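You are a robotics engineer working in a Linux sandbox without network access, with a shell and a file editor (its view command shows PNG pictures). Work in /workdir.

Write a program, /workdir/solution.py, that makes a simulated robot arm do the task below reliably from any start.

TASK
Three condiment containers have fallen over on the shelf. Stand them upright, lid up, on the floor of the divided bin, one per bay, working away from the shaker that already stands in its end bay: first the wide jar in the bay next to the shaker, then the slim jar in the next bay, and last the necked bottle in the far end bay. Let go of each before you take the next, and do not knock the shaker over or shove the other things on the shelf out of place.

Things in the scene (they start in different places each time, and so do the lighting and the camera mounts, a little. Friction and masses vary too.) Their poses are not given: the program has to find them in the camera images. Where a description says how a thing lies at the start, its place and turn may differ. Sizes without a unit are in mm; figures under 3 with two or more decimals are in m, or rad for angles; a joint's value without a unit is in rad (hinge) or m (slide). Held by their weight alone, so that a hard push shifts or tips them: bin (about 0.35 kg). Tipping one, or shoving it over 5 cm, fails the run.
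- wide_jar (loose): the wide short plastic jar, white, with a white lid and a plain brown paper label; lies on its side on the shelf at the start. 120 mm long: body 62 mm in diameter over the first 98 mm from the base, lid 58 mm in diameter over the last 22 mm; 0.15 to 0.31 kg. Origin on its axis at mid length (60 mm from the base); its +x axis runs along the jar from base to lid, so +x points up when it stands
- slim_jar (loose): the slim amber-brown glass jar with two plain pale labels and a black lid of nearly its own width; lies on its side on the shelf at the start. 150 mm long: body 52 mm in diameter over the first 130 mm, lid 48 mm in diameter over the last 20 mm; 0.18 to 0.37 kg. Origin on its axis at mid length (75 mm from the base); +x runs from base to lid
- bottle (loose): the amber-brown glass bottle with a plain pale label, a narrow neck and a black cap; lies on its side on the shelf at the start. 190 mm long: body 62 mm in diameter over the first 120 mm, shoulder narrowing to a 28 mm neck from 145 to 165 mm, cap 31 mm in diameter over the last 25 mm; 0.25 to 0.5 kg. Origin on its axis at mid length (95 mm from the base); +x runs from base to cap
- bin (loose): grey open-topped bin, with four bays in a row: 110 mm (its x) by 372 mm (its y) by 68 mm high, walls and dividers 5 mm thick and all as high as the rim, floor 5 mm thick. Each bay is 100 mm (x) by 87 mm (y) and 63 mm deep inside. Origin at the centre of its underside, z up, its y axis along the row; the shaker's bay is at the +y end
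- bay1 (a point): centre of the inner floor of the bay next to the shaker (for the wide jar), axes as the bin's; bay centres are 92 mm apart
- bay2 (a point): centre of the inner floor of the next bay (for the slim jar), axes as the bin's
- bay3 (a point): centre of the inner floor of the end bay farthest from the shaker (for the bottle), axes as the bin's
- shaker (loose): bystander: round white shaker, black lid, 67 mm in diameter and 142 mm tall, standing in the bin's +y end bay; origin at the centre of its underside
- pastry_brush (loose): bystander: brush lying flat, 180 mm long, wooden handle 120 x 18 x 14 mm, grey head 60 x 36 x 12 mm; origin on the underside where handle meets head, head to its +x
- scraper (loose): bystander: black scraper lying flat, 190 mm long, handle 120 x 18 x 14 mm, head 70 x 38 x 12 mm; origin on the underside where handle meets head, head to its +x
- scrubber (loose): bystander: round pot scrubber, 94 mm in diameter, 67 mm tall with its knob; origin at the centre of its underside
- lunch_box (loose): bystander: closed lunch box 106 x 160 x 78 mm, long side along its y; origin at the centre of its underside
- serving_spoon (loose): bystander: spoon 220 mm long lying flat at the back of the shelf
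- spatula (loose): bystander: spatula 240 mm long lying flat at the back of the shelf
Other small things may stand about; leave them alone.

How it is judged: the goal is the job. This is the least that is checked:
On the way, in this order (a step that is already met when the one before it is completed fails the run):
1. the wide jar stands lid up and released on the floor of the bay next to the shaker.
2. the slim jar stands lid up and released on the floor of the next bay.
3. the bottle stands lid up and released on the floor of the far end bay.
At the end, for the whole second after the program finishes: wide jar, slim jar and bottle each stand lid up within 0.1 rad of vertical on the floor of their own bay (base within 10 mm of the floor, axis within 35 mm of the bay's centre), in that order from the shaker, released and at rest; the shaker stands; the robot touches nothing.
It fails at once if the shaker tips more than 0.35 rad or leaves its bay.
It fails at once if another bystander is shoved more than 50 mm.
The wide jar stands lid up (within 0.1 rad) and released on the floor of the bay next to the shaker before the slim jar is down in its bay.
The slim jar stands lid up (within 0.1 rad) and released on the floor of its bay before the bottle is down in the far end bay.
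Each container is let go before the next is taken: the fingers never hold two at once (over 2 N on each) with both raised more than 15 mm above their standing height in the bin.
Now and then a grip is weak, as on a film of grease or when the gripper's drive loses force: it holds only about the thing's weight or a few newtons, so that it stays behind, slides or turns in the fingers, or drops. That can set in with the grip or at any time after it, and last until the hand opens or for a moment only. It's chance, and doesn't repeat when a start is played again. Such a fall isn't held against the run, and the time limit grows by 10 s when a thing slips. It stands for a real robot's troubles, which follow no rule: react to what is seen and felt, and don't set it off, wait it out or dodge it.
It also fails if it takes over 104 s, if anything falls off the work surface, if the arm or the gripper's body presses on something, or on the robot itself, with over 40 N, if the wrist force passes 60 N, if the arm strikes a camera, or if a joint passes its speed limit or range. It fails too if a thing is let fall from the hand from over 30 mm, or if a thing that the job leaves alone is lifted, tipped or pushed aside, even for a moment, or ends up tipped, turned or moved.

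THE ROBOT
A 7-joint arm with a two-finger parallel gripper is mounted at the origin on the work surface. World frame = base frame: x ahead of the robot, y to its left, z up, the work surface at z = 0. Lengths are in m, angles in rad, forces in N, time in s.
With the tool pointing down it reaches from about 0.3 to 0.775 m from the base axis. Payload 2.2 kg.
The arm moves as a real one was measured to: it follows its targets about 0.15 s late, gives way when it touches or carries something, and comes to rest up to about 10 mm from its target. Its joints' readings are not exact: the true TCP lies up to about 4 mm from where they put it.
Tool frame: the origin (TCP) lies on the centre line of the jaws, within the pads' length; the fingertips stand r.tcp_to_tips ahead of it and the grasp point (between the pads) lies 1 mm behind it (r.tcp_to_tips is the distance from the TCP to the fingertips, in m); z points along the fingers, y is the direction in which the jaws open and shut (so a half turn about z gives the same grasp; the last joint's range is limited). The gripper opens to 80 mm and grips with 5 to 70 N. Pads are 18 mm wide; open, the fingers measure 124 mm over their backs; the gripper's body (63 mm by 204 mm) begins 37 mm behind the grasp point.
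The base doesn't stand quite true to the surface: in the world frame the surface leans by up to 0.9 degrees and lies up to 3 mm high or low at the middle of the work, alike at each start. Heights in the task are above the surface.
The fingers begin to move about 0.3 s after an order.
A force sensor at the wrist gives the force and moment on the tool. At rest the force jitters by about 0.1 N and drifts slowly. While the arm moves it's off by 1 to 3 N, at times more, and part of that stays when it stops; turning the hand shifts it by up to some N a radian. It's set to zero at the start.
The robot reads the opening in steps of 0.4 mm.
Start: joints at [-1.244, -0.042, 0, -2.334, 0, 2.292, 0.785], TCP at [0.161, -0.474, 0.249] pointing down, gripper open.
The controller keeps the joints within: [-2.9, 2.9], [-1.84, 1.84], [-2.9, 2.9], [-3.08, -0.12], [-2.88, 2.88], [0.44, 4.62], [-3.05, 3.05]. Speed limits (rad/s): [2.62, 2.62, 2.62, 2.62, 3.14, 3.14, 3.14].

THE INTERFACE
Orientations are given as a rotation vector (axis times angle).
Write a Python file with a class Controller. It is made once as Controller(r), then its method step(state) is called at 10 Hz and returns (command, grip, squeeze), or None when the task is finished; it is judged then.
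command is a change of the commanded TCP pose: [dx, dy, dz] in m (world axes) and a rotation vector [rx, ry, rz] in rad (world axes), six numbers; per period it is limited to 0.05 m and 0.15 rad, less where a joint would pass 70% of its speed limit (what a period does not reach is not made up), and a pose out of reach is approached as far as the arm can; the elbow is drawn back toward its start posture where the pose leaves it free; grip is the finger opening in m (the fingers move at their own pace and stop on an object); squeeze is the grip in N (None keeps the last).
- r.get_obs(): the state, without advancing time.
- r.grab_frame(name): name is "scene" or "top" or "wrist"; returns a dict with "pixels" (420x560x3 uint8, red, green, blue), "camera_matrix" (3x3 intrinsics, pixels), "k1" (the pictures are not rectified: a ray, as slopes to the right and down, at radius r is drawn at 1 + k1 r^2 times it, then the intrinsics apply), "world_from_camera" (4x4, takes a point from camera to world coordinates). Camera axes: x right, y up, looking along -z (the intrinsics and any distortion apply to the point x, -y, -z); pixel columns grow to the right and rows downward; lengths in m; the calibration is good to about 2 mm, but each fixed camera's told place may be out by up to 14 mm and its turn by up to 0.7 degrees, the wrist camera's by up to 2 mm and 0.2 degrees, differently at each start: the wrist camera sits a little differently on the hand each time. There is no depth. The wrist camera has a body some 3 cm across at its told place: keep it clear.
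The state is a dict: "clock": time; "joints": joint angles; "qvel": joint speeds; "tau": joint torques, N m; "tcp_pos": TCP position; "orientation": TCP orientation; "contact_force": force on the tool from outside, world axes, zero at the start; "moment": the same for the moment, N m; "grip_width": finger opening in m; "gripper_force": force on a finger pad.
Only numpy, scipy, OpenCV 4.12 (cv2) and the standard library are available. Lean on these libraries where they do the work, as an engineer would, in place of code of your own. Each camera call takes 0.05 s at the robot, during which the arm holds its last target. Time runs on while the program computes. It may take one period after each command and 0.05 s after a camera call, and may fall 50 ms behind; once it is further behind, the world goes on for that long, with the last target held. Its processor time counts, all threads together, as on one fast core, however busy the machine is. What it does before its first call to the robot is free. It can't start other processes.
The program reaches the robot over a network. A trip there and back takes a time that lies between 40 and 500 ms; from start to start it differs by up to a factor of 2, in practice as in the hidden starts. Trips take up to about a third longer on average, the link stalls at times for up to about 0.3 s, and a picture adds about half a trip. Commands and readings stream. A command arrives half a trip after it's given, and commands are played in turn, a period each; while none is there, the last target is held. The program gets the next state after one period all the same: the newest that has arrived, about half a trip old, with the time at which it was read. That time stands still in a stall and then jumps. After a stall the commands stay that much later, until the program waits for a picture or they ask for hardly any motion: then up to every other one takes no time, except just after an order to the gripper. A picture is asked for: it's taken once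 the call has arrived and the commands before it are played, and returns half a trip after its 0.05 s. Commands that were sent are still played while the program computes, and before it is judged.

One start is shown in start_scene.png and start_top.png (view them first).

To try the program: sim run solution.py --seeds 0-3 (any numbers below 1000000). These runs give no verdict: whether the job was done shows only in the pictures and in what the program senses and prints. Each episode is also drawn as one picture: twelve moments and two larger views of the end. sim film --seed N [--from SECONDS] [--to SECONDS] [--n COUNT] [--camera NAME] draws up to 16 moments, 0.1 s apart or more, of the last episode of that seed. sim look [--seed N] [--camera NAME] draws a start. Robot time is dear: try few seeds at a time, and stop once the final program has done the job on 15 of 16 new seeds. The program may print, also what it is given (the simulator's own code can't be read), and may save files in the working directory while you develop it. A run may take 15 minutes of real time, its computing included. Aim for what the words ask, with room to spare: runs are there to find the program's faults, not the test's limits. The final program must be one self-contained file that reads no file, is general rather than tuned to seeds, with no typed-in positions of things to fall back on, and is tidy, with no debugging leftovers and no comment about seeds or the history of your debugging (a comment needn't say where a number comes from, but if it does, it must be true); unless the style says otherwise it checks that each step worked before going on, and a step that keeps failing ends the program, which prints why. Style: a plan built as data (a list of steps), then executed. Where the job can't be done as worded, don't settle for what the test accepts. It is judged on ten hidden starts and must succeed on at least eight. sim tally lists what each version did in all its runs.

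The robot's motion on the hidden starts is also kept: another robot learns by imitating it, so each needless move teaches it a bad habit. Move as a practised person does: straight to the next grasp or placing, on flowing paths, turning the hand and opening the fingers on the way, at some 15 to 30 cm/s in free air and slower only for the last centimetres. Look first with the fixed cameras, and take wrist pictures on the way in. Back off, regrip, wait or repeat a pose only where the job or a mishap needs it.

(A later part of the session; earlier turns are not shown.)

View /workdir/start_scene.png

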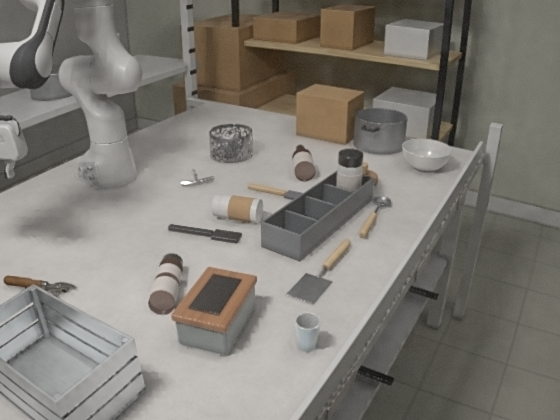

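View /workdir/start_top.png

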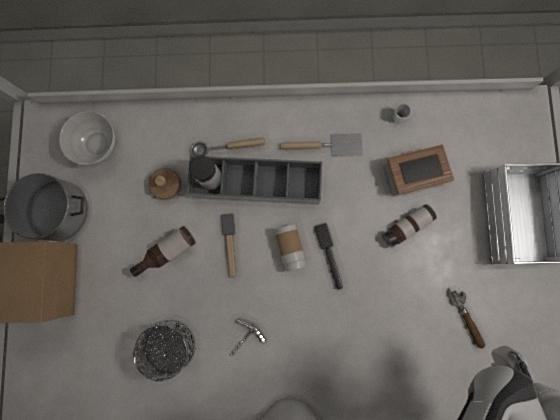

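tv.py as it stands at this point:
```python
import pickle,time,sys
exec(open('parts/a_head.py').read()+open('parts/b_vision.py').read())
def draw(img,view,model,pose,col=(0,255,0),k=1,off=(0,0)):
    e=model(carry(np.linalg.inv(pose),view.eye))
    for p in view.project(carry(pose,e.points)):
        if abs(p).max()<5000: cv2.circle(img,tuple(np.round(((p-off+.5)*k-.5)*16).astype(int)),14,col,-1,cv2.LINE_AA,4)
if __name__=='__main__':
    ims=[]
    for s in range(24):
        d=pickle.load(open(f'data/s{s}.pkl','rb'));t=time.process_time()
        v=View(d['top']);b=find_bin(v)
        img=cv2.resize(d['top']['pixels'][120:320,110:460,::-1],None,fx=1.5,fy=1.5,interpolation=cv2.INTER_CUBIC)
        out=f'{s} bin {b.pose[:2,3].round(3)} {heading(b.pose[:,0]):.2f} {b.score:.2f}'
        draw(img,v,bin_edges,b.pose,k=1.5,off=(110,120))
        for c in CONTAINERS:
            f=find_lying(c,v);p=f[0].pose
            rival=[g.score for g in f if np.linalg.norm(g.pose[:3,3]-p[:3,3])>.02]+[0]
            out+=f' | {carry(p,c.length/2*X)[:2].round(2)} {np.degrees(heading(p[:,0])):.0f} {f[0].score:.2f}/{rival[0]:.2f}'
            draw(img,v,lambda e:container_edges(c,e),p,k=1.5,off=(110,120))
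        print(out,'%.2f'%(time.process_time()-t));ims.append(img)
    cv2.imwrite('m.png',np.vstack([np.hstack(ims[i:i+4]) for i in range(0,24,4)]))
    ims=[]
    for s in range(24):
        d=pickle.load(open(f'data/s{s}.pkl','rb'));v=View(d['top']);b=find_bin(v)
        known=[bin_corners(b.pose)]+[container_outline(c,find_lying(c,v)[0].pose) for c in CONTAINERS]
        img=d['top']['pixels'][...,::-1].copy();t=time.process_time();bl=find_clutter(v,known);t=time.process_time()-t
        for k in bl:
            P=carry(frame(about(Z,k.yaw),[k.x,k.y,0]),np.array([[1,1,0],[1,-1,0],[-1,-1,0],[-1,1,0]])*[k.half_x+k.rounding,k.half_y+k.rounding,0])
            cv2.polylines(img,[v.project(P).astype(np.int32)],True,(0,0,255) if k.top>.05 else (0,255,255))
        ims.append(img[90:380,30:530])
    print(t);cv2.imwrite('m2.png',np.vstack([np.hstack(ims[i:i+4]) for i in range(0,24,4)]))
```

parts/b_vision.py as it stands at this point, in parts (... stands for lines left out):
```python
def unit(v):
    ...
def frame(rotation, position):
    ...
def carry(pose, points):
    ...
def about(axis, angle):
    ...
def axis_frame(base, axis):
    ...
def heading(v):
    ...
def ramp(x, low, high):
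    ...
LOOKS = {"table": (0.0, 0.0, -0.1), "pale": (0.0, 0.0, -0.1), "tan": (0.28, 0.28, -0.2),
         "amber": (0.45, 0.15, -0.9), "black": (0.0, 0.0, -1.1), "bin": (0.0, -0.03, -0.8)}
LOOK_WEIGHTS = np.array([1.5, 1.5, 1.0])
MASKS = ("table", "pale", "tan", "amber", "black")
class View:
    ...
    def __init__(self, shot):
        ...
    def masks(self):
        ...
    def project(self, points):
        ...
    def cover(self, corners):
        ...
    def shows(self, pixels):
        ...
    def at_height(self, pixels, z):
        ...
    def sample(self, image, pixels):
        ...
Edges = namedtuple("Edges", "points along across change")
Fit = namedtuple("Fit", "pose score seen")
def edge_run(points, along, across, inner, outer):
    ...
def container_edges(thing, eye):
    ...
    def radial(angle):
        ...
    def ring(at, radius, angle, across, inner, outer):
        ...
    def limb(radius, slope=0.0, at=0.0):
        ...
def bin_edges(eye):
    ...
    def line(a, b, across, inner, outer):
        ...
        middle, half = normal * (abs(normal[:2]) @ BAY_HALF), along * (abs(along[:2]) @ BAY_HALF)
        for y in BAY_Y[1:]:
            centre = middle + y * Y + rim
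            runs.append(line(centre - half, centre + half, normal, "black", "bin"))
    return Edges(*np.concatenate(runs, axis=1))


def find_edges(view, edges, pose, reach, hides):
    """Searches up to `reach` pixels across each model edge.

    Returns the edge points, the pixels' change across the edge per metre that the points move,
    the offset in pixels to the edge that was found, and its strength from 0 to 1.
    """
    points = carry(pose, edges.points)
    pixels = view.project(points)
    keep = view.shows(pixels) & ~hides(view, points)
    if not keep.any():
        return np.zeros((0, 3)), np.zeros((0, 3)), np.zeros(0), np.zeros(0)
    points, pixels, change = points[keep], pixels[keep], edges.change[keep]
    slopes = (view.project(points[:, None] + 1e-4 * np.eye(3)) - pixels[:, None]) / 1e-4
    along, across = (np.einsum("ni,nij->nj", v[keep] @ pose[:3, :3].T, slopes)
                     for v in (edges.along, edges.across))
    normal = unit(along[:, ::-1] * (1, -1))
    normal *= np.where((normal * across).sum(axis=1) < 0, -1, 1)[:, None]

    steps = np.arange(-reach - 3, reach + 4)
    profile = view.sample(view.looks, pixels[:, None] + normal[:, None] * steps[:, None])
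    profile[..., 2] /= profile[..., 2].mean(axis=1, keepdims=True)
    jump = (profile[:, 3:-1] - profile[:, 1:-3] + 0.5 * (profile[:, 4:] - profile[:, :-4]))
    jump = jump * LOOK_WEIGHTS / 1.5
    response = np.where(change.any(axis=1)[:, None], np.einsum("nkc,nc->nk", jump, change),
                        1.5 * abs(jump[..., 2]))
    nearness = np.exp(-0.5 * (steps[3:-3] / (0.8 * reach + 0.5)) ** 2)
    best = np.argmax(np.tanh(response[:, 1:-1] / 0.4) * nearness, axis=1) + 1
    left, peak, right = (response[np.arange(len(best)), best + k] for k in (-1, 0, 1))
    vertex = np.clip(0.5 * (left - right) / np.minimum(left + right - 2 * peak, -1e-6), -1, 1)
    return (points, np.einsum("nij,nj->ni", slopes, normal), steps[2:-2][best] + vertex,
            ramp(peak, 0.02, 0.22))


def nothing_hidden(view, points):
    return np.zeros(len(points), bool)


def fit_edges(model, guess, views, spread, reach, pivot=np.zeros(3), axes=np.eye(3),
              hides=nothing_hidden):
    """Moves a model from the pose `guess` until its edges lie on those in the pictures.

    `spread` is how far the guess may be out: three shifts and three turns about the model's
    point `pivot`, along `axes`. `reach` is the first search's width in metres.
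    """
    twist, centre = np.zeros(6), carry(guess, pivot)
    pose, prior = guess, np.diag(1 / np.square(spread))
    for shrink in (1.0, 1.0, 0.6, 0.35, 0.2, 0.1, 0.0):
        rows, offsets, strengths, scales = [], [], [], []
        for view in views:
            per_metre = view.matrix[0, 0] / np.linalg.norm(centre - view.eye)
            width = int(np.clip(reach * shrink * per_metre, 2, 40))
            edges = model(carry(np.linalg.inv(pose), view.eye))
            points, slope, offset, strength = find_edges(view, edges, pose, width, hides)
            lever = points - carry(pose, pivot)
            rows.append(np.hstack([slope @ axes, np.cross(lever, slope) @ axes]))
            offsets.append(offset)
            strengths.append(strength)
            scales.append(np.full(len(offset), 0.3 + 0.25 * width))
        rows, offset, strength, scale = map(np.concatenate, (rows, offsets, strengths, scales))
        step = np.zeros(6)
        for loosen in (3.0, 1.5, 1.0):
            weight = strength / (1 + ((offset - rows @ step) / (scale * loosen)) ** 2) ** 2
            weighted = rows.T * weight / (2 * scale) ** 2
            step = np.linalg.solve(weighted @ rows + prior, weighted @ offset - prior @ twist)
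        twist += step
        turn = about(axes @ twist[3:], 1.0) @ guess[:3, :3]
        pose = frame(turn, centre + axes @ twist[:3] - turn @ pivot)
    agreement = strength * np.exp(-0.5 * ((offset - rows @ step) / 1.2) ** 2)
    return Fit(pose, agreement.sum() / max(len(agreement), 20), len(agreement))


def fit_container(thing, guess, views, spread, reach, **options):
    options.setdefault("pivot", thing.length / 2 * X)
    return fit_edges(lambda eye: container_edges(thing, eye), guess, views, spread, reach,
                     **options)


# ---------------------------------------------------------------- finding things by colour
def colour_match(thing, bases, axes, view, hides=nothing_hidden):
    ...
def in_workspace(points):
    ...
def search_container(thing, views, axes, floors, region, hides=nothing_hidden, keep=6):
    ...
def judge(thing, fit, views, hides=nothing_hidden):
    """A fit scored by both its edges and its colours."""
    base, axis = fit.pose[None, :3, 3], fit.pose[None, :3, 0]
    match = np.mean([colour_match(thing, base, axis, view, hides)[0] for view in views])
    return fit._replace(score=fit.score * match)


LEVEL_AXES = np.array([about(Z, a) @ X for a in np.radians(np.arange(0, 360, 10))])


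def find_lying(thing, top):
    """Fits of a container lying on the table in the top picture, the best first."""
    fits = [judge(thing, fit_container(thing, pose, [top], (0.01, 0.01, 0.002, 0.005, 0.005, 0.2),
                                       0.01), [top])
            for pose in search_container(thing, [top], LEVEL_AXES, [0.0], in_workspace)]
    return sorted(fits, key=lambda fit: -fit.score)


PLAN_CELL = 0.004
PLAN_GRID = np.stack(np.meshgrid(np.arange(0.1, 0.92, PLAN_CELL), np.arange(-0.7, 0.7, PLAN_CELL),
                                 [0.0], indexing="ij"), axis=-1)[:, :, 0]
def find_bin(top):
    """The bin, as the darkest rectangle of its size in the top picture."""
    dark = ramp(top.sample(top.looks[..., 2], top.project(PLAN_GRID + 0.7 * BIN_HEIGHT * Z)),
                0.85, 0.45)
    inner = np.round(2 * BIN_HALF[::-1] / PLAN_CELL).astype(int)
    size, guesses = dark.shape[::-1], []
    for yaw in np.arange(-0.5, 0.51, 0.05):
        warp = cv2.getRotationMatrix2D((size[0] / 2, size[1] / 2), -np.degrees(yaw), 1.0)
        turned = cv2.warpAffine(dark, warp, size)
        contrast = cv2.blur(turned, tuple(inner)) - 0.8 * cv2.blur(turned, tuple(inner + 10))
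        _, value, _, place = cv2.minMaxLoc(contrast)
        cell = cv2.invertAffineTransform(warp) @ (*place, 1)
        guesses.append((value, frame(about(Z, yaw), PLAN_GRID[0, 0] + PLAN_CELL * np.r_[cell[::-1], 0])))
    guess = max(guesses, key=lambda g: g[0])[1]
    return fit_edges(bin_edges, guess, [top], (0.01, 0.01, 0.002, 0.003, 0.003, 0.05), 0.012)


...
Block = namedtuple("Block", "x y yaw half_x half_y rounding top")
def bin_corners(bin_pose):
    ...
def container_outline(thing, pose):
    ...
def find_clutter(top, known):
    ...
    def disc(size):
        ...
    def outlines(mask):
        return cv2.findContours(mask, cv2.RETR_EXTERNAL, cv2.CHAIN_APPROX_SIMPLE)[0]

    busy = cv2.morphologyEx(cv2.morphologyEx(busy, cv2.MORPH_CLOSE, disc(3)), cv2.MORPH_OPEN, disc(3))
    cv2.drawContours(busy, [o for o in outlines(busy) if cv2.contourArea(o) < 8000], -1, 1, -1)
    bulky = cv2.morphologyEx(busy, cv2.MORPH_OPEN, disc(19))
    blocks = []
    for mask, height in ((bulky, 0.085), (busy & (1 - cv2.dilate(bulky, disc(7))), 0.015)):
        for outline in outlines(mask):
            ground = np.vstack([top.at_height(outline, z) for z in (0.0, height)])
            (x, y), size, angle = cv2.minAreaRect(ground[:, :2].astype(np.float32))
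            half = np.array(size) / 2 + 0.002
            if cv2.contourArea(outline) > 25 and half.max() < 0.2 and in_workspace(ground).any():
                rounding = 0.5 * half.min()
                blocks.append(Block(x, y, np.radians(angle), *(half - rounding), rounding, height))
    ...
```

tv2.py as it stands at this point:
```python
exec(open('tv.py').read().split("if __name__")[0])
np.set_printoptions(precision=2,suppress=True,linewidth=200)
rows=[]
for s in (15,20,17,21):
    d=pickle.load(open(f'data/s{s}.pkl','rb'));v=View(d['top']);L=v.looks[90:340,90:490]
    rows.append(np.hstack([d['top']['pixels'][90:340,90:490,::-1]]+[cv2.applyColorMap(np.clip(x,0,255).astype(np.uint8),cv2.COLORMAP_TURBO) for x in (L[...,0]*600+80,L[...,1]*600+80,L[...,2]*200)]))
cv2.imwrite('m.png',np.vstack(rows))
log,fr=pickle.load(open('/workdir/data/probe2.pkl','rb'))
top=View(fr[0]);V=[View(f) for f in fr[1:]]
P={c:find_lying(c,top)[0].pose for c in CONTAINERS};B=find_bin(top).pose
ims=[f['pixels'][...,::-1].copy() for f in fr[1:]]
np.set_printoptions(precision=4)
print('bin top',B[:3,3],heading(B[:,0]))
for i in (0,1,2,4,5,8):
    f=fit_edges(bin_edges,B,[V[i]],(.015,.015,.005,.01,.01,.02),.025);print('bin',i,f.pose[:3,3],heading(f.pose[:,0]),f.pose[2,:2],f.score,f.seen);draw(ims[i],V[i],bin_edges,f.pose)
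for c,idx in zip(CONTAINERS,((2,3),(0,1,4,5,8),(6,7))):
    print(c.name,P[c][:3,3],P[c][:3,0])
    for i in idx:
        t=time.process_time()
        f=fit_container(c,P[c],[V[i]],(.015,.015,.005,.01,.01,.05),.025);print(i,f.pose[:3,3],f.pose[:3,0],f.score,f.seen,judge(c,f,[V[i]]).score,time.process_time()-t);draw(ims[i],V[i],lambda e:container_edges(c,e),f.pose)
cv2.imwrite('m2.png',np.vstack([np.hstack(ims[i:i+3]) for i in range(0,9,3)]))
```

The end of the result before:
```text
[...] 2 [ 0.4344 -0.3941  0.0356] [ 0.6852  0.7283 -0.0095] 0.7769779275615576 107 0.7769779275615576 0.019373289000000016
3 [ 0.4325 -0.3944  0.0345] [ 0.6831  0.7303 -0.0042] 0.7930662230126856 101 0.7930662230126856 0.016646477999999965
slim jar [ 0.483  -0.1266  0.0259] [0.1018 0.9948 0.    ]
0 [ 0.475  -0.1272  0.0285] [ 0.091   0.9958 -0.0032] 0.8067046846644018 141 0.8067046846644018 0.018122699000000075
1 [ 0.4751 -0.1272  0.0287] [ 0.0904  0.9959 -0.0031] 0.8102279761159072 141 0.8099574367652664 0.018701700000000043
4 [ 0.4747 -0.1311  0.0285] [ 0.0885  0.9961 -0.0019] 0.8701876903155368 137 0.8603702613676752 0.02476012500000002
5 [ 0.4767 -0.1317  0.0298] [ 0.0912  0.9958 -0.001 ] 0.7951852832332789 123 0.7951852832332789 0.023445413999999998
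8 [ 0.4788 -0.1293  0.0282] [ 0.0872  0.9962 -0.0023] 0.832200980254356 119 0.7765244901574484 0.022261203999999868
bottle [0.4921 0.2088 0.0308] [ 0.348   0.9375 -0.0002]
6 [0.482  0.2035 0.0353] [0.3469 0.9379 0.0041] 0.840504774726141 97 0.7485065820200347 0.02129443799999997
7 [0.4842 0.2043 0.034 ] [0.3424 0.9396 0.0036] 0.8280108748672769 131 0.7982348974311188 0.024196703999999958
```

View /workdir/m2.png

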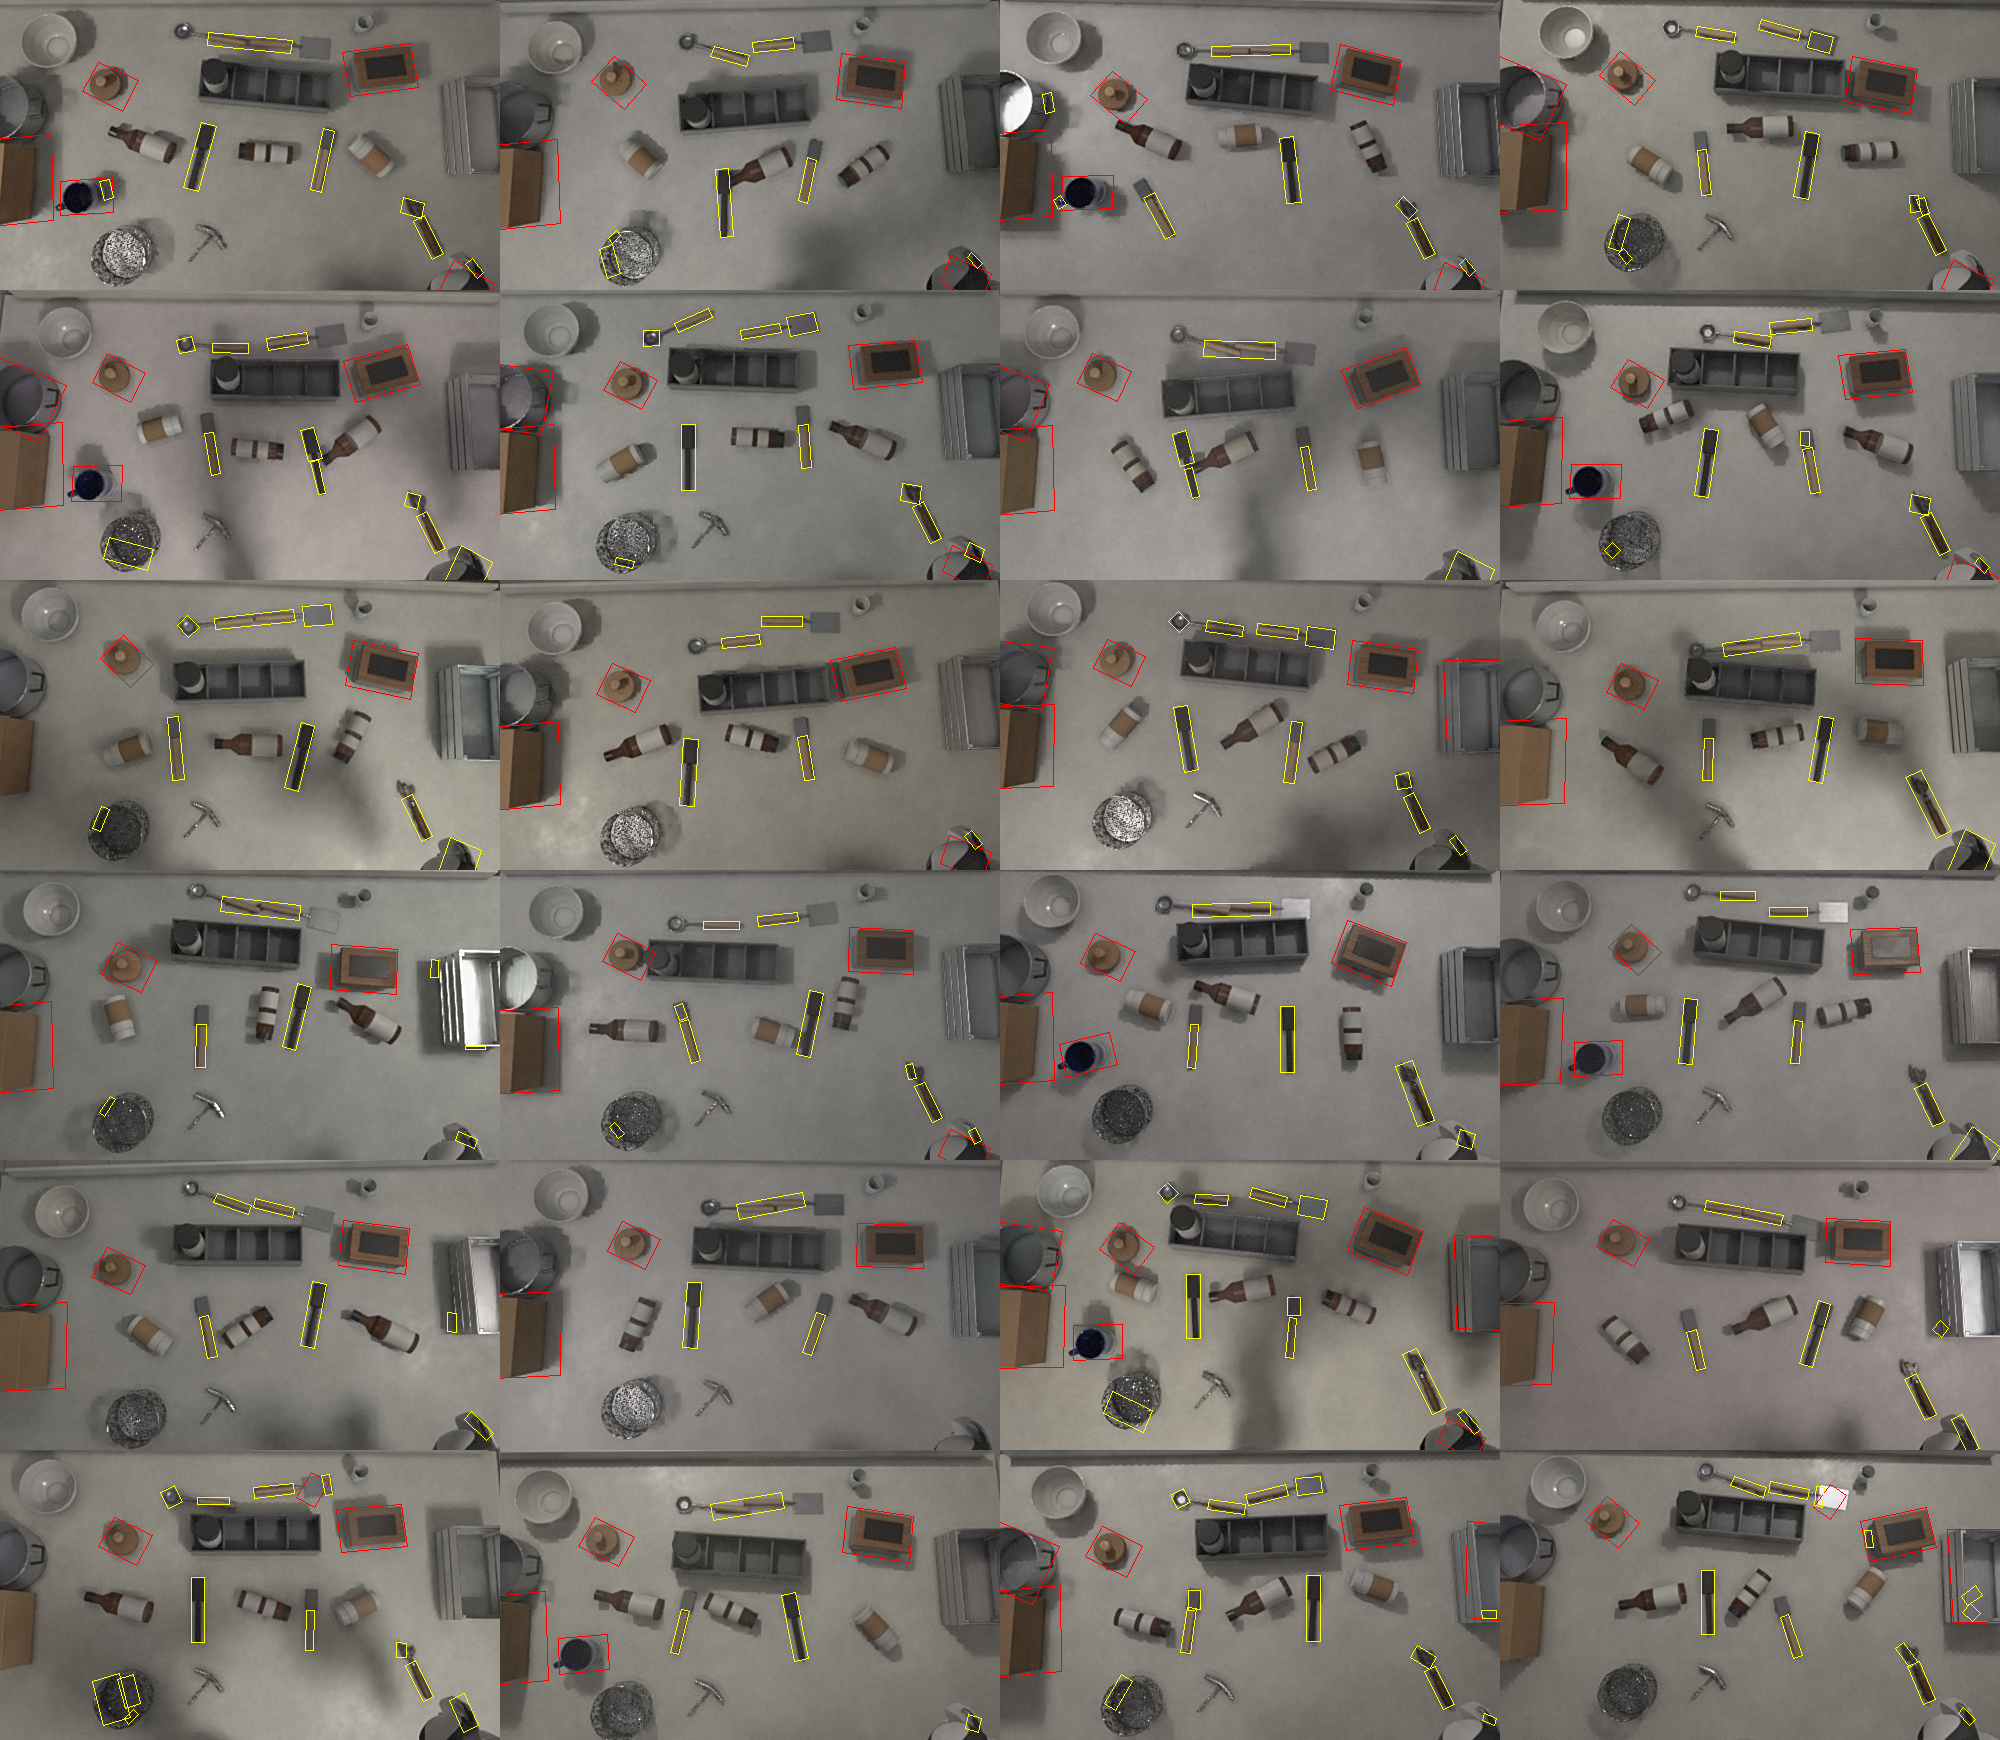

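```bash
cd /workdir; python3 - <<'E'
b=open('parts/b_vision.py').read()
i=b.index('def find_edges');j=b.index('def fit_container')
b=b[:i]+'''def scan_edges(view, edges, pose, reach, hides):
    """Looks up to `reach` pixels to either side of each model edge that the picture shows.

    Returns the edge points, how many pixels each moves across its edge per metre, and for each
    pixel of the scan how strongly the colour changes there in the expected way.
    """
    points = carry(pose, edges.points)
    pixels = view.project(points)
    keep = view.shows(pixels) & ~hides(view, points)
    if not keep.any():
        return np.zeros((0, 3)), np.zeros((0, 3)), np.zeros((0, 2 * reach + 1))
    points, pixels, change = points[keep], pixels[keep], edges.change[keep]
    slopes = (view.project(points[:, None] + 1e-4 * np.eye(3)) - pixels[:, None]) / 1e-4
    along, across = (np.einsum("ni,nij->nj", v[keep] @ pose[:3, :3].T, slopes)
                     for v in (edges.along, edges.across))
    normal = unit(along[:, ::-1] * (1, -1))
    normal *= np.where((normal * across).sum(axis=1) < 0, -1, 1)[:, None]

    steps = np.arange(-reach - 2, reach + 3)
    profile = view.sample(view.looks, pixels[:, None] + normal[:, None] * steps[:, None])
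    profile[..., 2] /= profile[..., 2].mean(axis=1, keepdims=True)
    jump = profile[:, 3:-1] - profile[:, 1:-3] + 0.5 * (profile[:, 4:] - profile[:, :-4])
    jump = jump * LOOK_WEIGHTS / 1.5
    response = np.where(change.any(axis=1)[:, None], np.einsum("nkc,nc->nk", jump, change),
                        1.5 * abs(jump[..., 2]))
    return points, np.einsum("nij,nj->ni", slopes, normal), response


def vote(rows, response, spread):
    """The move within about `spread` that puts most edges on a change of colour.

    A random search that narrows around its best tries, so that it is not caught by the nearest
    edge. `rows` turns a move into each edge's shift in pixels.
    """
    noise, reach = np.random.default_rng(0), response.shape[1] // 2
    support = np.sqrt(ramp(response, 0.02, 0.4))
    pixels = np.median(np.linalg.norm(rows * spread, axis=1))
    best = np.zeros((1, 6))
    for scatter in (1.0, 0.35, 0.15, 0.06):
        tries = np.vstack([best, best[noise.integers(len(best), size=500)]
                           + noise.normal(size=(500, 6)) * spread * scatter])
        blurred = cv2.dilate(support, np.ones((1, 1 + 2 * int(0.2 * scatter * pixels)), np.uint8))
        column = np.clip(np.rint(tries @ rows.T).astype(int) + reach, 0, 2 * reach)
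        merit = (blurred[np.arange(len(rows)), column].mean(axis=1)
                 - 0.006 * np.square(tries / spread).sum(axis=1))
        best = tries[np.argsort(-merit)[:20]]
    return best[0]


def nothing_hidden(view, points):
    return np.zeros(len(points), bool)


def fit_edges(model, guess, views, spread, pivot=np.zeros(3), axes=np.eye(3), hides=nothing_hidden):
    """Moves a model from the pose `guess` until its edges lie on those in the pictures.

    `spread` is how far the guess may be out: three shifts and three turns about the model's
    point `pivot`, along `axes`. The score is the share of its edges that were found.
    """
    spread, centre = np.array(spread), carry(guess, pivot)
    prior = np.diag(1 / np.square(spread))

    def moved(move):
        turn = about(axes @ move[3:], 1.0) @ guess[:3, :3]
        return frame(turn, centre + axes @ move[:3] - turn @ pivot)

    def scan(pose, reach):
        points, slope, response = map(np.concatenate, zip(*(
            scan_edges(view, model(carry(np.linalg.inv(pose), view.eye)), pose, reach, hides)
            for view in views)))
        lever = points - carry(pose, pivot)
        return np.hstack([slope @ axes, np.cross(lever, slope) @ axes]), response

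    per_metre = max(view.matrix[0, 0] / np.linalg.norm(centre - view.eye) for view in views)
    rows, response = scan(guess, int(np.clip(3.5 * spread[:3].max() * per_metre, 6, 70)))
    if len(rows) < 10:
        return Fit(guess, 0.0, 0)
    move = vote(rows, response, spread)
    for reach in (6, 4, 3):
        rows, response = scan(moved(move), reach)
        nearness = np.exp(-0.5 * (np.arange(1 - reach, reach) / (0.7 * reach)) ** 2)
        at = np.argmax(np.tanh(response[:, 1:-1] / 0.4) * nearness, axis=1) + 1
        left, peak, right = (response[np.arange(len(at)), at + k] for k in (-1, 0, 1))
        offset = at - reach + np.clip(
            0.5 * (left - right) / np.minimum(left + right - 2 * peak, -1e-6), -1, 1)
        strength, step = ramp(peak, 0.02, 0.22), np.zeros(6)
        for tolerance in reach * np.array([0.8, 0.45, 0.3]):
            weight = strength / (1 + ((offset - rows @ step) / tolerance) ** 2) ** 2
            weighted = rows.T * weight / 3.0
            step = np.linalg.solve(weighted @ rows + prior, weighted @ offset - prior @ move)
        move = move + step
    agreement = strength * np.exp(-0.5 * ((offset - rows @ step) / 1.2) ** 2)
    return Fit(moved(move), agreement.sum() / max(len(agreement), 20), len(agreement))


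'''+b[j:]
b=b.replace('''def fit_container(thing, guess, views, spread, reach, **options):''','''def fit_container(thing, guess, views, spread, **options):''').replace('''guess, views, spread, reach,
                     **options)''','''guess, views, spread, **options)''')
b=b.replace('''(0.01, 0.01, 0.002, 0.005, 0.005, 0.2),
                                       0.01), [top])''','''(0.005, 0.005, 0.002, 0.005, 0.005, 0.1)), [top])''')
b=b.replace("(0.01, 0.01, 0.002, 0.003, 0.003, 0.05), 0.012)","(0.008, 0.006, 0.002, 0.003, 0.003, 0.04))")
b=b.replace('''                rounding = 0.5 * half.min()
''','''                if mask is not bulky and half.max() < 0.075:    # a handle whose head does not show
                    half += np.where(half == half.max(), 0.055, 0.005)
                rounding = 0.5 * half.min()
''')
open('parts/b_vision.py','w').write(b)
t=open('tv2.py').read().replace("(.015,.015,.005,.01,.01,.02),.025","(.010,.010,.003,.007,.007,.015)").replace("(.015,.015,.005,.01,.01,.05),.025","(.010,.010,.004,.01,.01,.04)")
open('tv2.py','w').write(t)
E
OMP_NUM_THREADS=1 python3 tv2.py;OMP_NUM_THREADS=1 python3 tv.py
```

```text
bin top [ 0.6769 -0.0558 -0.0005] -0.10583461411895127
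bin 0 [ 0.6702 -0.0604  0.0002] -0.09734165707714981 [-0.0067 -0.0054] 0.7308437359195888 138
bin 1 [ 0.6702 -0.0604  0.0004] -0.09759370812601588 [-0.007  -0.0056] 0.7148817051845024 144
bin 2 [ 0.674  -0.0539  0.0004] -0.09740676298617235 [-0.0013 -0.0034] 0.9043143493706354 47
bin 4 [ 0.6705 -0.0549  0.0009] -0.09861949935407567 [-0.0074 -0.001 ] 0.9012264005180013 32
bin 5 [ 0.6715 -0.0548  0.0034] -0.09711477294925862 [-0.0066 -0.0019] 0.6188123359269444 84
bin 8 [ 0.6731 -0.0558  0.0028] -0.09694659252265632 [-0.003  -0.0026] 0.6773491417609325 197
wide jar [ 0.4383 -0.3934  0.0308] [0.6917 0.7222 0.    ]
2 [ 0.4344 -0.3941  0.0356] [ 0.6852  0.7283 -0.0097] 0.7778719496052278 107 0.7778719496052278 0.01716707499999992
3 [ 0.4325 -0.3943  0.0344] [ 0.6833  0.7302 -0.0038] 0.7939622461771022 101 0.7939622461771022 0.015457051999999916
slim jar [ 0.4827 -0.1265  0.0259] [0.1048 0.9945 0.    ]
0 [ 0.475  -0.127   0.0283] [ 0.0912  0.9958 -0.0026] 0.8045748351973337 141 0.8045748351973337 0.016453851000000075
1 [ 0.4751 -0.1271  0.0285] [ 0.0906  0.9959 -0.0025] 0.8080134097845564 141 0.8078345385222481 0.01896544500000008
4 [ 0.4746 -0.1311  0.0285] [ 0.0887  0.9961 -0.0018] 0.8699725467311207 137 0.8601601896007491 0.020418024000000035
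5 [ 0.4767 -0.1317  0.0298] [ 0.0912  0.9958 -0.0012] 0.7953267755331893 123 0.7953267755331893 0.021936316999999983
8 [ 0.4788 -0.1293  0.0282] [ 0.0873  0.9962 -0.0024] 0.8310134789027077 119 0.7754164358490191 0.019199680000000052
bottle [0.492  0.2088 0.0307] [ 0.3483  0.9374 -0.0002]
6 [0.482  0.2035 0.0353] [0.3469 0.9379 0.0039] 0.8390485063034713 97 0.747219612959443 0.017916502999999917
7 [0.4842 0.2043 0.034 ] [0.3423 0.9396 0.0039] 0.8212847873594405 131 0.7916766208050292 0.028470435999999877
0 bin [ 0.677 -0.056] -0.11 0.71 | [ 0.48 -0.35] 46 0.71/0.54 | [ 0.49 -0.05] 84 0.81/0.24 | [0.53 0.3 ] 70 0.85/0.19 0.58
1 bin [0.598 0.029] 0.06 0.59 | [0.47 0.33] 48 0.61/0.51 | [ 0.43 -0.3 ] 125 0.78/0.19 | [ 0.43 -0.01] 114 0.71/0.46 0.58
2 bin [ 0.676 -0.011] -0.08 0.77 | [0.54 0.02] 95 0.62/0.58 | [ 0.52 -0.36] -156 0.83/0.23 | [0.53 0.29] 67 0.88/0.17 0.64
3 bin [ 0.689 -0.072] -0.03 0.60 | [0.42 0.3 ] -123 0.63/0.53 | [ 0.48 -0.34] 96 0.82/0.43 | [ 0.54 -0.02] 94 0.88/0.25 0.58
4 bin [ 0.66  -0.059] -0.00 0.65 | [0.52 0.27] -72 0.67/0.52 | [ 0.46 -0.01] -96 0.81/0.50 | [ 0.48 -0.27] 127 0.70/0.33 0.56
5 bin [0.682 0.037] -0.05 0.71 | [0.42 0.36] 119 0.63/0.44 | [ 0.49 -0.03] -96 0.82/0.26 | [ 0.48 -0.32] 65 0.73/0.20 0.68
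6 bin [0.619 0.046] 0.10 0.62 | [ 0.44 -0.37] -168 0.59/0.46 | [0.41 0.31] -142 0.72/0.52 | [0.45 0.06] 117 0.76/0.21 0.76
7 bin [0.685 0.061] -0.01 0.70 | [ 0.53 -0.04] -142 0.71/0.52 | [0.55 0.25] 113 0.87/0.36 | [ 0.49 -0.35] 71 0.81/0.29 0.60
8 bin [0.627 0.008] 0.05 0.57 | [0.43 0.32] 111 0.61/0.53 | [ 0.48 -0.32] 152 0.76/0.49 | [ 0.45 -0.02] 90 0.87/0.22 0.62
9 bin [ 0.618 -0.038] 0.05 0.68 | [ 0.42 -0.33] 67 0.67/0.56 | [ 0.48 -0.  ] -107 0.87/0.24 | [0.47 0.33] 109 0.75/0.25 0.52
10 bin [ 0.653 -0.   ] -0.08 0.57 | [0.49 0.34] -42 0.60/0.57 | [ 0.41 -0.26] -62 0.77/0.16 | [ 0.47 -0.02] 123 0.78/0.17 0.58
11 bin [0.611 0.009] -0.09 0.69 | [ 0.47 -0.36] -99 0.68/0.51 | [ 0.46 -0.07] 100 0.80/0.46 | [0.4  0.36] 57 0.83/0.20 0.61
12 bin [0.708 0.039] -0.07 0.74 | [0.5  0.37] -161 0.75/0.58 | [ 0.51 -0.05] 172 0.85/0.33 | [ 0.5  -0.34] 58 0.78/0.38 0.68
13 bin [0.664 0.114] -0.05 0.71 | [ 0.46 -0.05] -107 0.63/0.49 | [ 0.54 -0.27] 166 0.78/0.12 | [0.47 0.38] 87 0.82/0.13 0.69
14 bin [0.697 0.026] 0.09 0.57 | [0.5  0.29] 73 0.60/0.49 | [ 0.44 -0.3 ] -178 0.81/0.20 | [0.54 0.07] 73 0.81/0.31 0.58
15 bin [ 0.705 -0.007] -0.09 0.60 | [0.51 0.33] -90 0.52/0.48 | [ 0.51 -0.26] -76 0.64/0.13 | [0.53 0.01] 124 0.72/0.14 0.59
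16 bin [0.682 0.034] -0.03 0.76 | [0.43 0.29] -129 0.71/0.55 | [0.45 0.01] -57 0.85/0.34 | [ 0.43 -0.37] 63 0.82/0.19 0.62
17 bin [0.639 0.004] -0.03 0.70 | [ 0.49 -0.02] 128 0.66/0.51 | [0.43 0.34] 159 0.74/0.46 | [ 0.47 -0.35] 66 0.73/0.14 0.60
18 bin [0.687 0.064] -0.09 0.58 | [0.53 0.35] -109 0.68/0.54 | [ 0.49 -0.27] 69 0.76/0.41 | [0.53 0.04] 104 0.77/0.23 0.59
19 bin [0.682 0.026] -0.08 0.77 | [ 0.49 -0.34] 152 0.64/0.51 | [0.42 0.35] -135 0.73/0.13 | [ 0.49 -0.04] 115 0.81/0.21 0.60
20 bin [ 0.666 -0.043] 0.01 0.67 | [ 0.45 -0.34] 116 0.55/0.46 | [ 0.46 -0.07] -108 0.82/0.28 | [0.46 0.35] 76 0.84/0.17 0.58
21 bin [0.64  0.021] -0.08 0.59 | [ 0.42 -0.37] -135 0.70/0.52 | [0.48 0.05] -115 0.79/0.40 | [0.51 0.34] 76 0.74/0.15 0.57
22 bin [ 0.663 -0.028] 0.03 0.70 | [ 0.52 -0.34] 69 0.64/0.53 | [0.42 0.31] -105 0.82/0.39 | [ 0.48 -0.01] 117 0.90/0.18 0.59
23 bin [0.71  0.018] -0.09 0.62 | [ 0.51 -0.35] 147 0.64/0.53 | [ 0.49 -0.01] 141 0.79/0.38 | [0.47 0.27] 101 0.82/0.20 0.56
0.013909439999999051
```

```bash
cd /workdir; cat > tv4.py <<'E'
exec(open('tv.py').read().split("if __name__")[0])
np.set_printoptions(precision=3,suppress=True,linewidth=200)
truth=[46,47,98,-123,-73,119,-167,-142,110,67,144,-99,-162,-106,74,-88,-129,128,-109,152,116,-136,69,147]
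ims=[]
for s in range(24):
    d=pickle.load(open(f'data/s{s}.pkl','rb'));v=View(d['top']);sc=View(d['scene']);b=find_bin(v)
    b2=fit_edges(bin_edges,b.pose,[sc],(.015,.015,.004,.005,.005,.012));sh=b2.pose[:3,3]-b.pose[:3,3]
    c=WIDE_JAR;out=f'{s} {sh} {b2.score:.2f}';img=cv2.resize(d['scene']['pixels'][110:340,90:440,::-1],None,fx=1.5,fy=1.5)
    draw(img,sc,bin_edges,b2.pose,k=1.5,off=(90,110))
    for k,f in enumerate(find_lying(c,v)[:4]):
        g=f.pose.copy();g[:3,3]+=sh
        f2=judge(c,fit_container(c,g,[sc],(.007,.007,.003,.005,.005,.05)),[sc])
        h=np.degrees(heading(f.pose[:,0]));ok=abs((h-truth[s]+180)%360-180)<20
        out+=f' | {"*" if ok else " "}{h:4.0f} {f.score:.2f} {f2.score:.2f}'
        if ok: draw(img,sc,lambda e:container_edges(c,e),f2.pose,k=1.5,off=(90,110))
    print(out);ims.append(img)
cv2.imwrite('m.png',np.vstack([np.hstack(ims[i:i+4]) for i in range(0,24,4)]))
E
OMP_NUM_THREADS=1 python3 tv4.py
```

```text
0 [-0.021  0.009  0.004] 0.70 | *  46 0.71 0.64 | *  37 0.55 0.61 |  -133 0.54 0.42 |  -146 0.35 0.37
1 [ 0.012 -0.023 -0.005] 0.67 | *  48 0.61 0.31 |  -132 0.51 0.22 |    18 0.34 0.24 |    71 0.34 0.15
2 [-0.023  0.003 -0.001] 0.73 | *  95 0.62 0.65 |     5 0.58 0.12 | * 111 0.47 0.48 |   -77 0.46 0.49
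3 [-0.003 -0.009 -0.004] 0.69 | *-123 0.63 0.57 |    60 0.53 0.51 | *-109 0.48 0.60 |   148 0.40 0.14
4 [-0.004 -0.003  0.001] 0.71 | * -72 0.67 0.33 |   107 0.52 0.22 |    20 0.46 0.08 |  -166 0.36 0.12
5 [ 0.    -0.015 -0.001] 0.64 | * 119 0.63 0.41 | * 108 0.48 0.33 |   -52 0.44 0.60 |    31 0.35 0.14
6 [-0.     0.003 -0.   ] 0.67 | *-168 0.59 0.71 |    10 0.46 0.45 |   -79 0.38 0.07 |    95 0.37 0.12
7 [-0.003 -0.     0.001] 0.65 | *-142 0.71 0.51 |    39 0.52 0.47 | *-124 0.36 0.42 |   118 0.33 0.30
8 [ 0.021 -0.005 -0.004] 0.57 | * 111 0.61 0.53 |   -69 0.53 0.51 |    23 0.50 0.18 | * 124 0.44 0.38
9 [-0.025 -0.002  0.   ] 0.69 | *  67 0.67 0.64 |  -112 0.56 0.46 |   -26 0.41 0.13 |    46 0.36 0.36
10 [0.005 0.01  0.   ] 0.66 |   -42 0.60 0.45 | * 140 0.57 0.38 | * 151 0.52 0.41 |   -29 0.43 0.39
11 [ 0.002 -0.018 -0.003] 0.68 | * -99 0.68 0.71 |    82 0.51 0.53 |    71 0.38 0.45 |   163 0.35 0.14
12 [ 0.012 -0.018 -0.005] 0.58 | *-161 0.75 0.60 | *-165 0.67 0.57 |    20 0.58 0.48 |   114 0.40 0.25
13 [-0.014 -0.018 -0.003] 0.67 | *-107 0.63 0.66 |    71 0.49 0.49 |   160 0.45 0.14 |   -20 0.43 0.08
14 [-0.01  -0.005  0.002] 0.66 | *  73 0.60 0.55 |  -107 0.49 0.44 |   -13 0.39 0.14 |   -95 0.35 0.44
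15 [-0.002 -0.01  -0.003] 0.70 | * -90 0.52 0.41 |    93 0.48 0.23 |     4 0.43 0.12 |   110 0.39 0.26
16 [ 0.019  0.001 -0.001] 0.64 | *-129 0.71 0.54 |    54 0.55 0.49 |   -40 0.41 0.19 |   146 0.37 0.16
17 [ 0.014 -0.011 -0.003] 0.67 | * 128 0.66 0.65 |   -59 0.51 0.49 |    34 0.47 0.17 |  -142 0.42 0.14
18 [ 0.011 -0.012 -0.004] 0.66 | *-109 0.68 0.61 |    71 0.54 0.50 |   161 0.33 0.15 |   -40 0.31 0.13
19 [-0.027 -0.016 -0.   ] 0.70 | * 152 0.64 0.58 |   -29 0.51 0.49 |   174 0.35 0.25 |     2 0.26 0.16
20 [ 0.011 -0.009 -0.001] 0.68 | * 116 0.55 0.59 |   -64 0.46 0.39 |  -150 0.36 0.11 |    29 0.36 0.13
21 [-0.025 -0.002  0.001] 0.73 | *-135 0.70 0.62 |    42 0.52 0.42 |   129 0.34 0.23 |   -51 0.32 0.14
22 [-0.004 -0.002 -0.001] 0.70 | *  69 0.64 0.57 |  -111 0.53 0.45 |   -18 0.43 0.10 |    47 0.34 0.32
23 [-0.001  0.005 -0.   ] 0.70 | * 147 0.64 0.55 | * 134 0.60 0.55 |   -44 0.53 0.37 |   -30 0.52 0.46
```

```bash
cd /workdir; cat > tv5.py <<'E'
exec(open('tv.py').read().split("if __name__")[0])
ims=[]
for s in range(24):
    d=pickle.load(open(f'data/s{s}.pkl','rb'));v=View(d['top']);p=find_lying(WIDE_JAR,v)[0].pose
    g=np.stack(np.meshgrid(np.linspace(-.05,.14,300),np.linspace(-.06,.06,190),[0]),-1)[:,:,0]
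    im=v.sample(d['top']['pixels'][...,::-1].copy(),v.project(carry(p,g))).astype(float)
    ims.append(np.clip((im-im.mean())*2.5+128,0,255).astype(np.uint8))
cv2.imwrite('m.png',np.vstack([np.hstack(ims[i:i+6]) for i in range(0,24,6)]))
E
OMP_NUM_THREADS=1 python3 tv5.py
```

View /workdir/m.png

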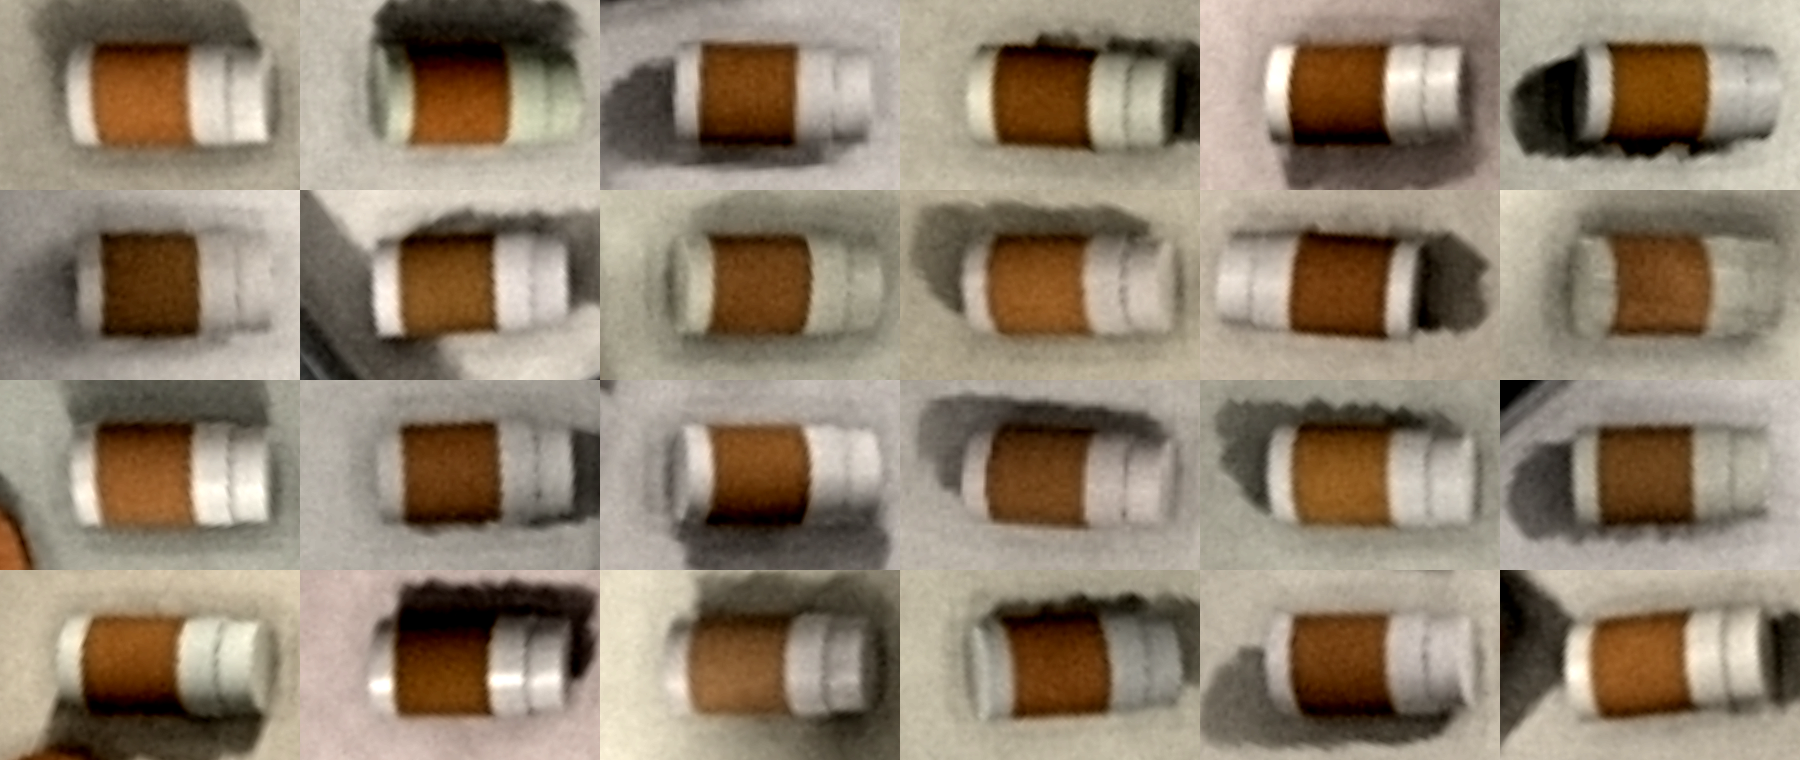

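```bash
cd /workdir; python3 - <<'E'
b=open('parts/b_vision.py').read()
i=b.index('def judge');j=b.index('LEVEL_AXES')
b=b[:i]+'''def patchiness(thing, pose, view, hides):
    """How unevenly bright a container's pale parts are along its length; tells lid from base."""
    at = np.concatenate([np.arange(start + 0.004, end - 0.003, 0.003)
                         for start, end, _, _, colour in thing.bands if colour == "pale"])
    facing = unit(carry(np.linalg.inv(pose), view.eye) * (0, 1, 1))
    points = np.stack([carry(pose, np.outer(at, X) + np.outer(thing.radius_at(at), about(X, a) @ facing))
                       for a in (-0.6, -0.3, 0.0, 0.3, 0.6)])
    pixels = view.project(points)
    shown = (view.shows(pixels) & ~hides(view, points.reshape(-1, 3)).reshape(5, -1)).all(axis=0)
    light = np.log(view.sample(view.looks, pixels)[:, shown, 2]).mean(axis=0)
    return light.std() if shown.sum() > 3 else 0.1


def judge(thing, fit, views, hides=nothing_hidden):
    """A fit scored by its colours as well as its edges."""
    base, axis = fit.pose[None, :3, 3], fit.pose[None, :3, 0]
    match = np.mean([colour_match(thing, base, axis, view, hides)[0]
                     / (1 + 3 * patchiness(thing, fit.pose, view, hides)) for view in views])
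    return fit._replace(score=fit.score * match)


'''+b[j:]
open('parts/b_vision.py','w').write(b)
E
OMP_NUM_THREADS=1 python3 tv4.py
```

```text
0 [-0.021  0.009  0.004] 0.70 | *  46 0.67 0.60 | *  37 0.50 0.58 |  -133 0.41 0.34 |  -146 0.28 0.30
1 [ 0.012 -0.023 -0.005] 0.67 | *  48 0.58 0.15 |  -132 0.46 0.09 |    18 0.23 0.11 |    71 0.23 0.10
2 [-0.023  0.003 -0.001] 0.73 | *  95 0.59 0.59 | * 111 0.42 0.40 |     5 0.38 0.06 |   -77 0.31 0.33
3 [-0.003 -0.009 -0.004] 0.69 | *-123 0.56 0.51 |    60 0.49 0.46 | *-109 0.45 0.50 |   148 0.31 0.10
4 [-0.004 -0.003  0.001] 0.71 | * -72 0.61 0.29 |   107 0.46 0.16 |    20 0.32 0.04 |  -166 0.24 0.06
5 [ 0.    -0.015 -0.001] 0.64 | * 119 0.62 0.31 | * 108 0.42 0.24 |   -52 0.25 0.44 |    31 0.23 0.13
6 [-0.     0.003 -0.   ] 0.67 | *-168 0.50 0.64 |    10 0.33 0.36 |   -79 0.28 0.03 |    95 0.28 0.06
7 [-0.003 -0.     0.001] 0.65 | *-142 0.67 0.49 |    39 0.34 0.40 | *-124 0.31 0.35 |   118 0.21 0.19
8 [ 0.021 -0.005 -0.004] 0.57 | * 111 0.55 0.49 |   -69 0.42 0.47 | * 124 0.40 0.33 |    23 0.36 0.11
9 [-0.025 -0.002  0.   ] 0.69 | *  67 0.64 0.62 |  -112 0.41 0.39 |    46 0.30 0.26 |   -26 0.27 0.08
10 [0.005 0.01  0.   ] 0.66 | * 140 0.55 0.30 | * 151 0.49 0.35 |   -42 0.34 0.38 |    56 0.30 0.12
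11 [ 0.002 -0.018 -0.003] 0.68 | * -99 0.62 0.69 |    82 0.40 0.39 |    71 0.30 0.34 |   163 0.25 0.08
12 [ 0.012 -0.018 -0.005] 0.58 | *-161 0.70 0.58 | *-165 0.64 0.56 |    20 0.47 0.36 |   114 0.32 0.21
13 [-0.014 -0.018 -0.003] 0.67 | *-107 0.60 0.60 |    71 0.45 0.37 |   160 0.38 0.09 |   -20 0.36 0.04
14 [-0.01  -0.005  0.002] 0.66 | *  73 0.57 0.51 |  -107 0.40 0.36 |   -95 0.27 0.38 |   -13 0.25 0.11
15 [-0.002 -0.01  -0.003] 0.70 | * -90 0.50 0.31 |    93 0.39 0.16 |   110 0.30 0.19 | * -69 0.28 0.27
16 [ 0.019  0.001 -0.001] 0.64 | *-129 0.67 0.52 |    54 0.36 0.43 |   -40 0.27 0.14 |  -157 0.25 0.32
17 [ 0.014 -0.011 -0.003] 0.67 | * 128 0.65 0.61 |    34 0.38 0.09 |   -59 0.33 0.33 |  -142 0.32 0.12
18 [ 0.011 -0.012 -0.004] 0.66 | *-109 0.62 0.52 |    71 0.50 0.34 |    10 0.21 0.10 |   -40 0.20 0.08
19 [-0.027 -0.016 -0.   ] 0.70 | * 152 0.61 0.53 |   -29 0.49 0.38 |   174 0.27 0.19 |  -180 0.17 0.07
20 [ 0.011 -0.009 -0.001] 0.68 | * 116 0.48 0.54 |   -64 0.39 0.34 |  -150 0.26 0.08 |    29 0.24 0.09
21 [-0.025 -0.002  0.001] 0.73 | *-135 0.66 0.57 |    42 0.46 0.34 |    56 0.25 0.28 |    23 0.24 0.20
22 [-0.004 -0.002 -0.001] 0.70 | *  69 0.61 0.55 |  -111 0.42 0.32 |    47 0.28 0.28 |   -18 0.27 0.06
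23 [-0.001  0.005 -0.   ] 0.70 | * 147 0.59 0.50 | * 134 0.56 0.51 |   -44 0.34 0.33 |  -128 0.30 0.06
```

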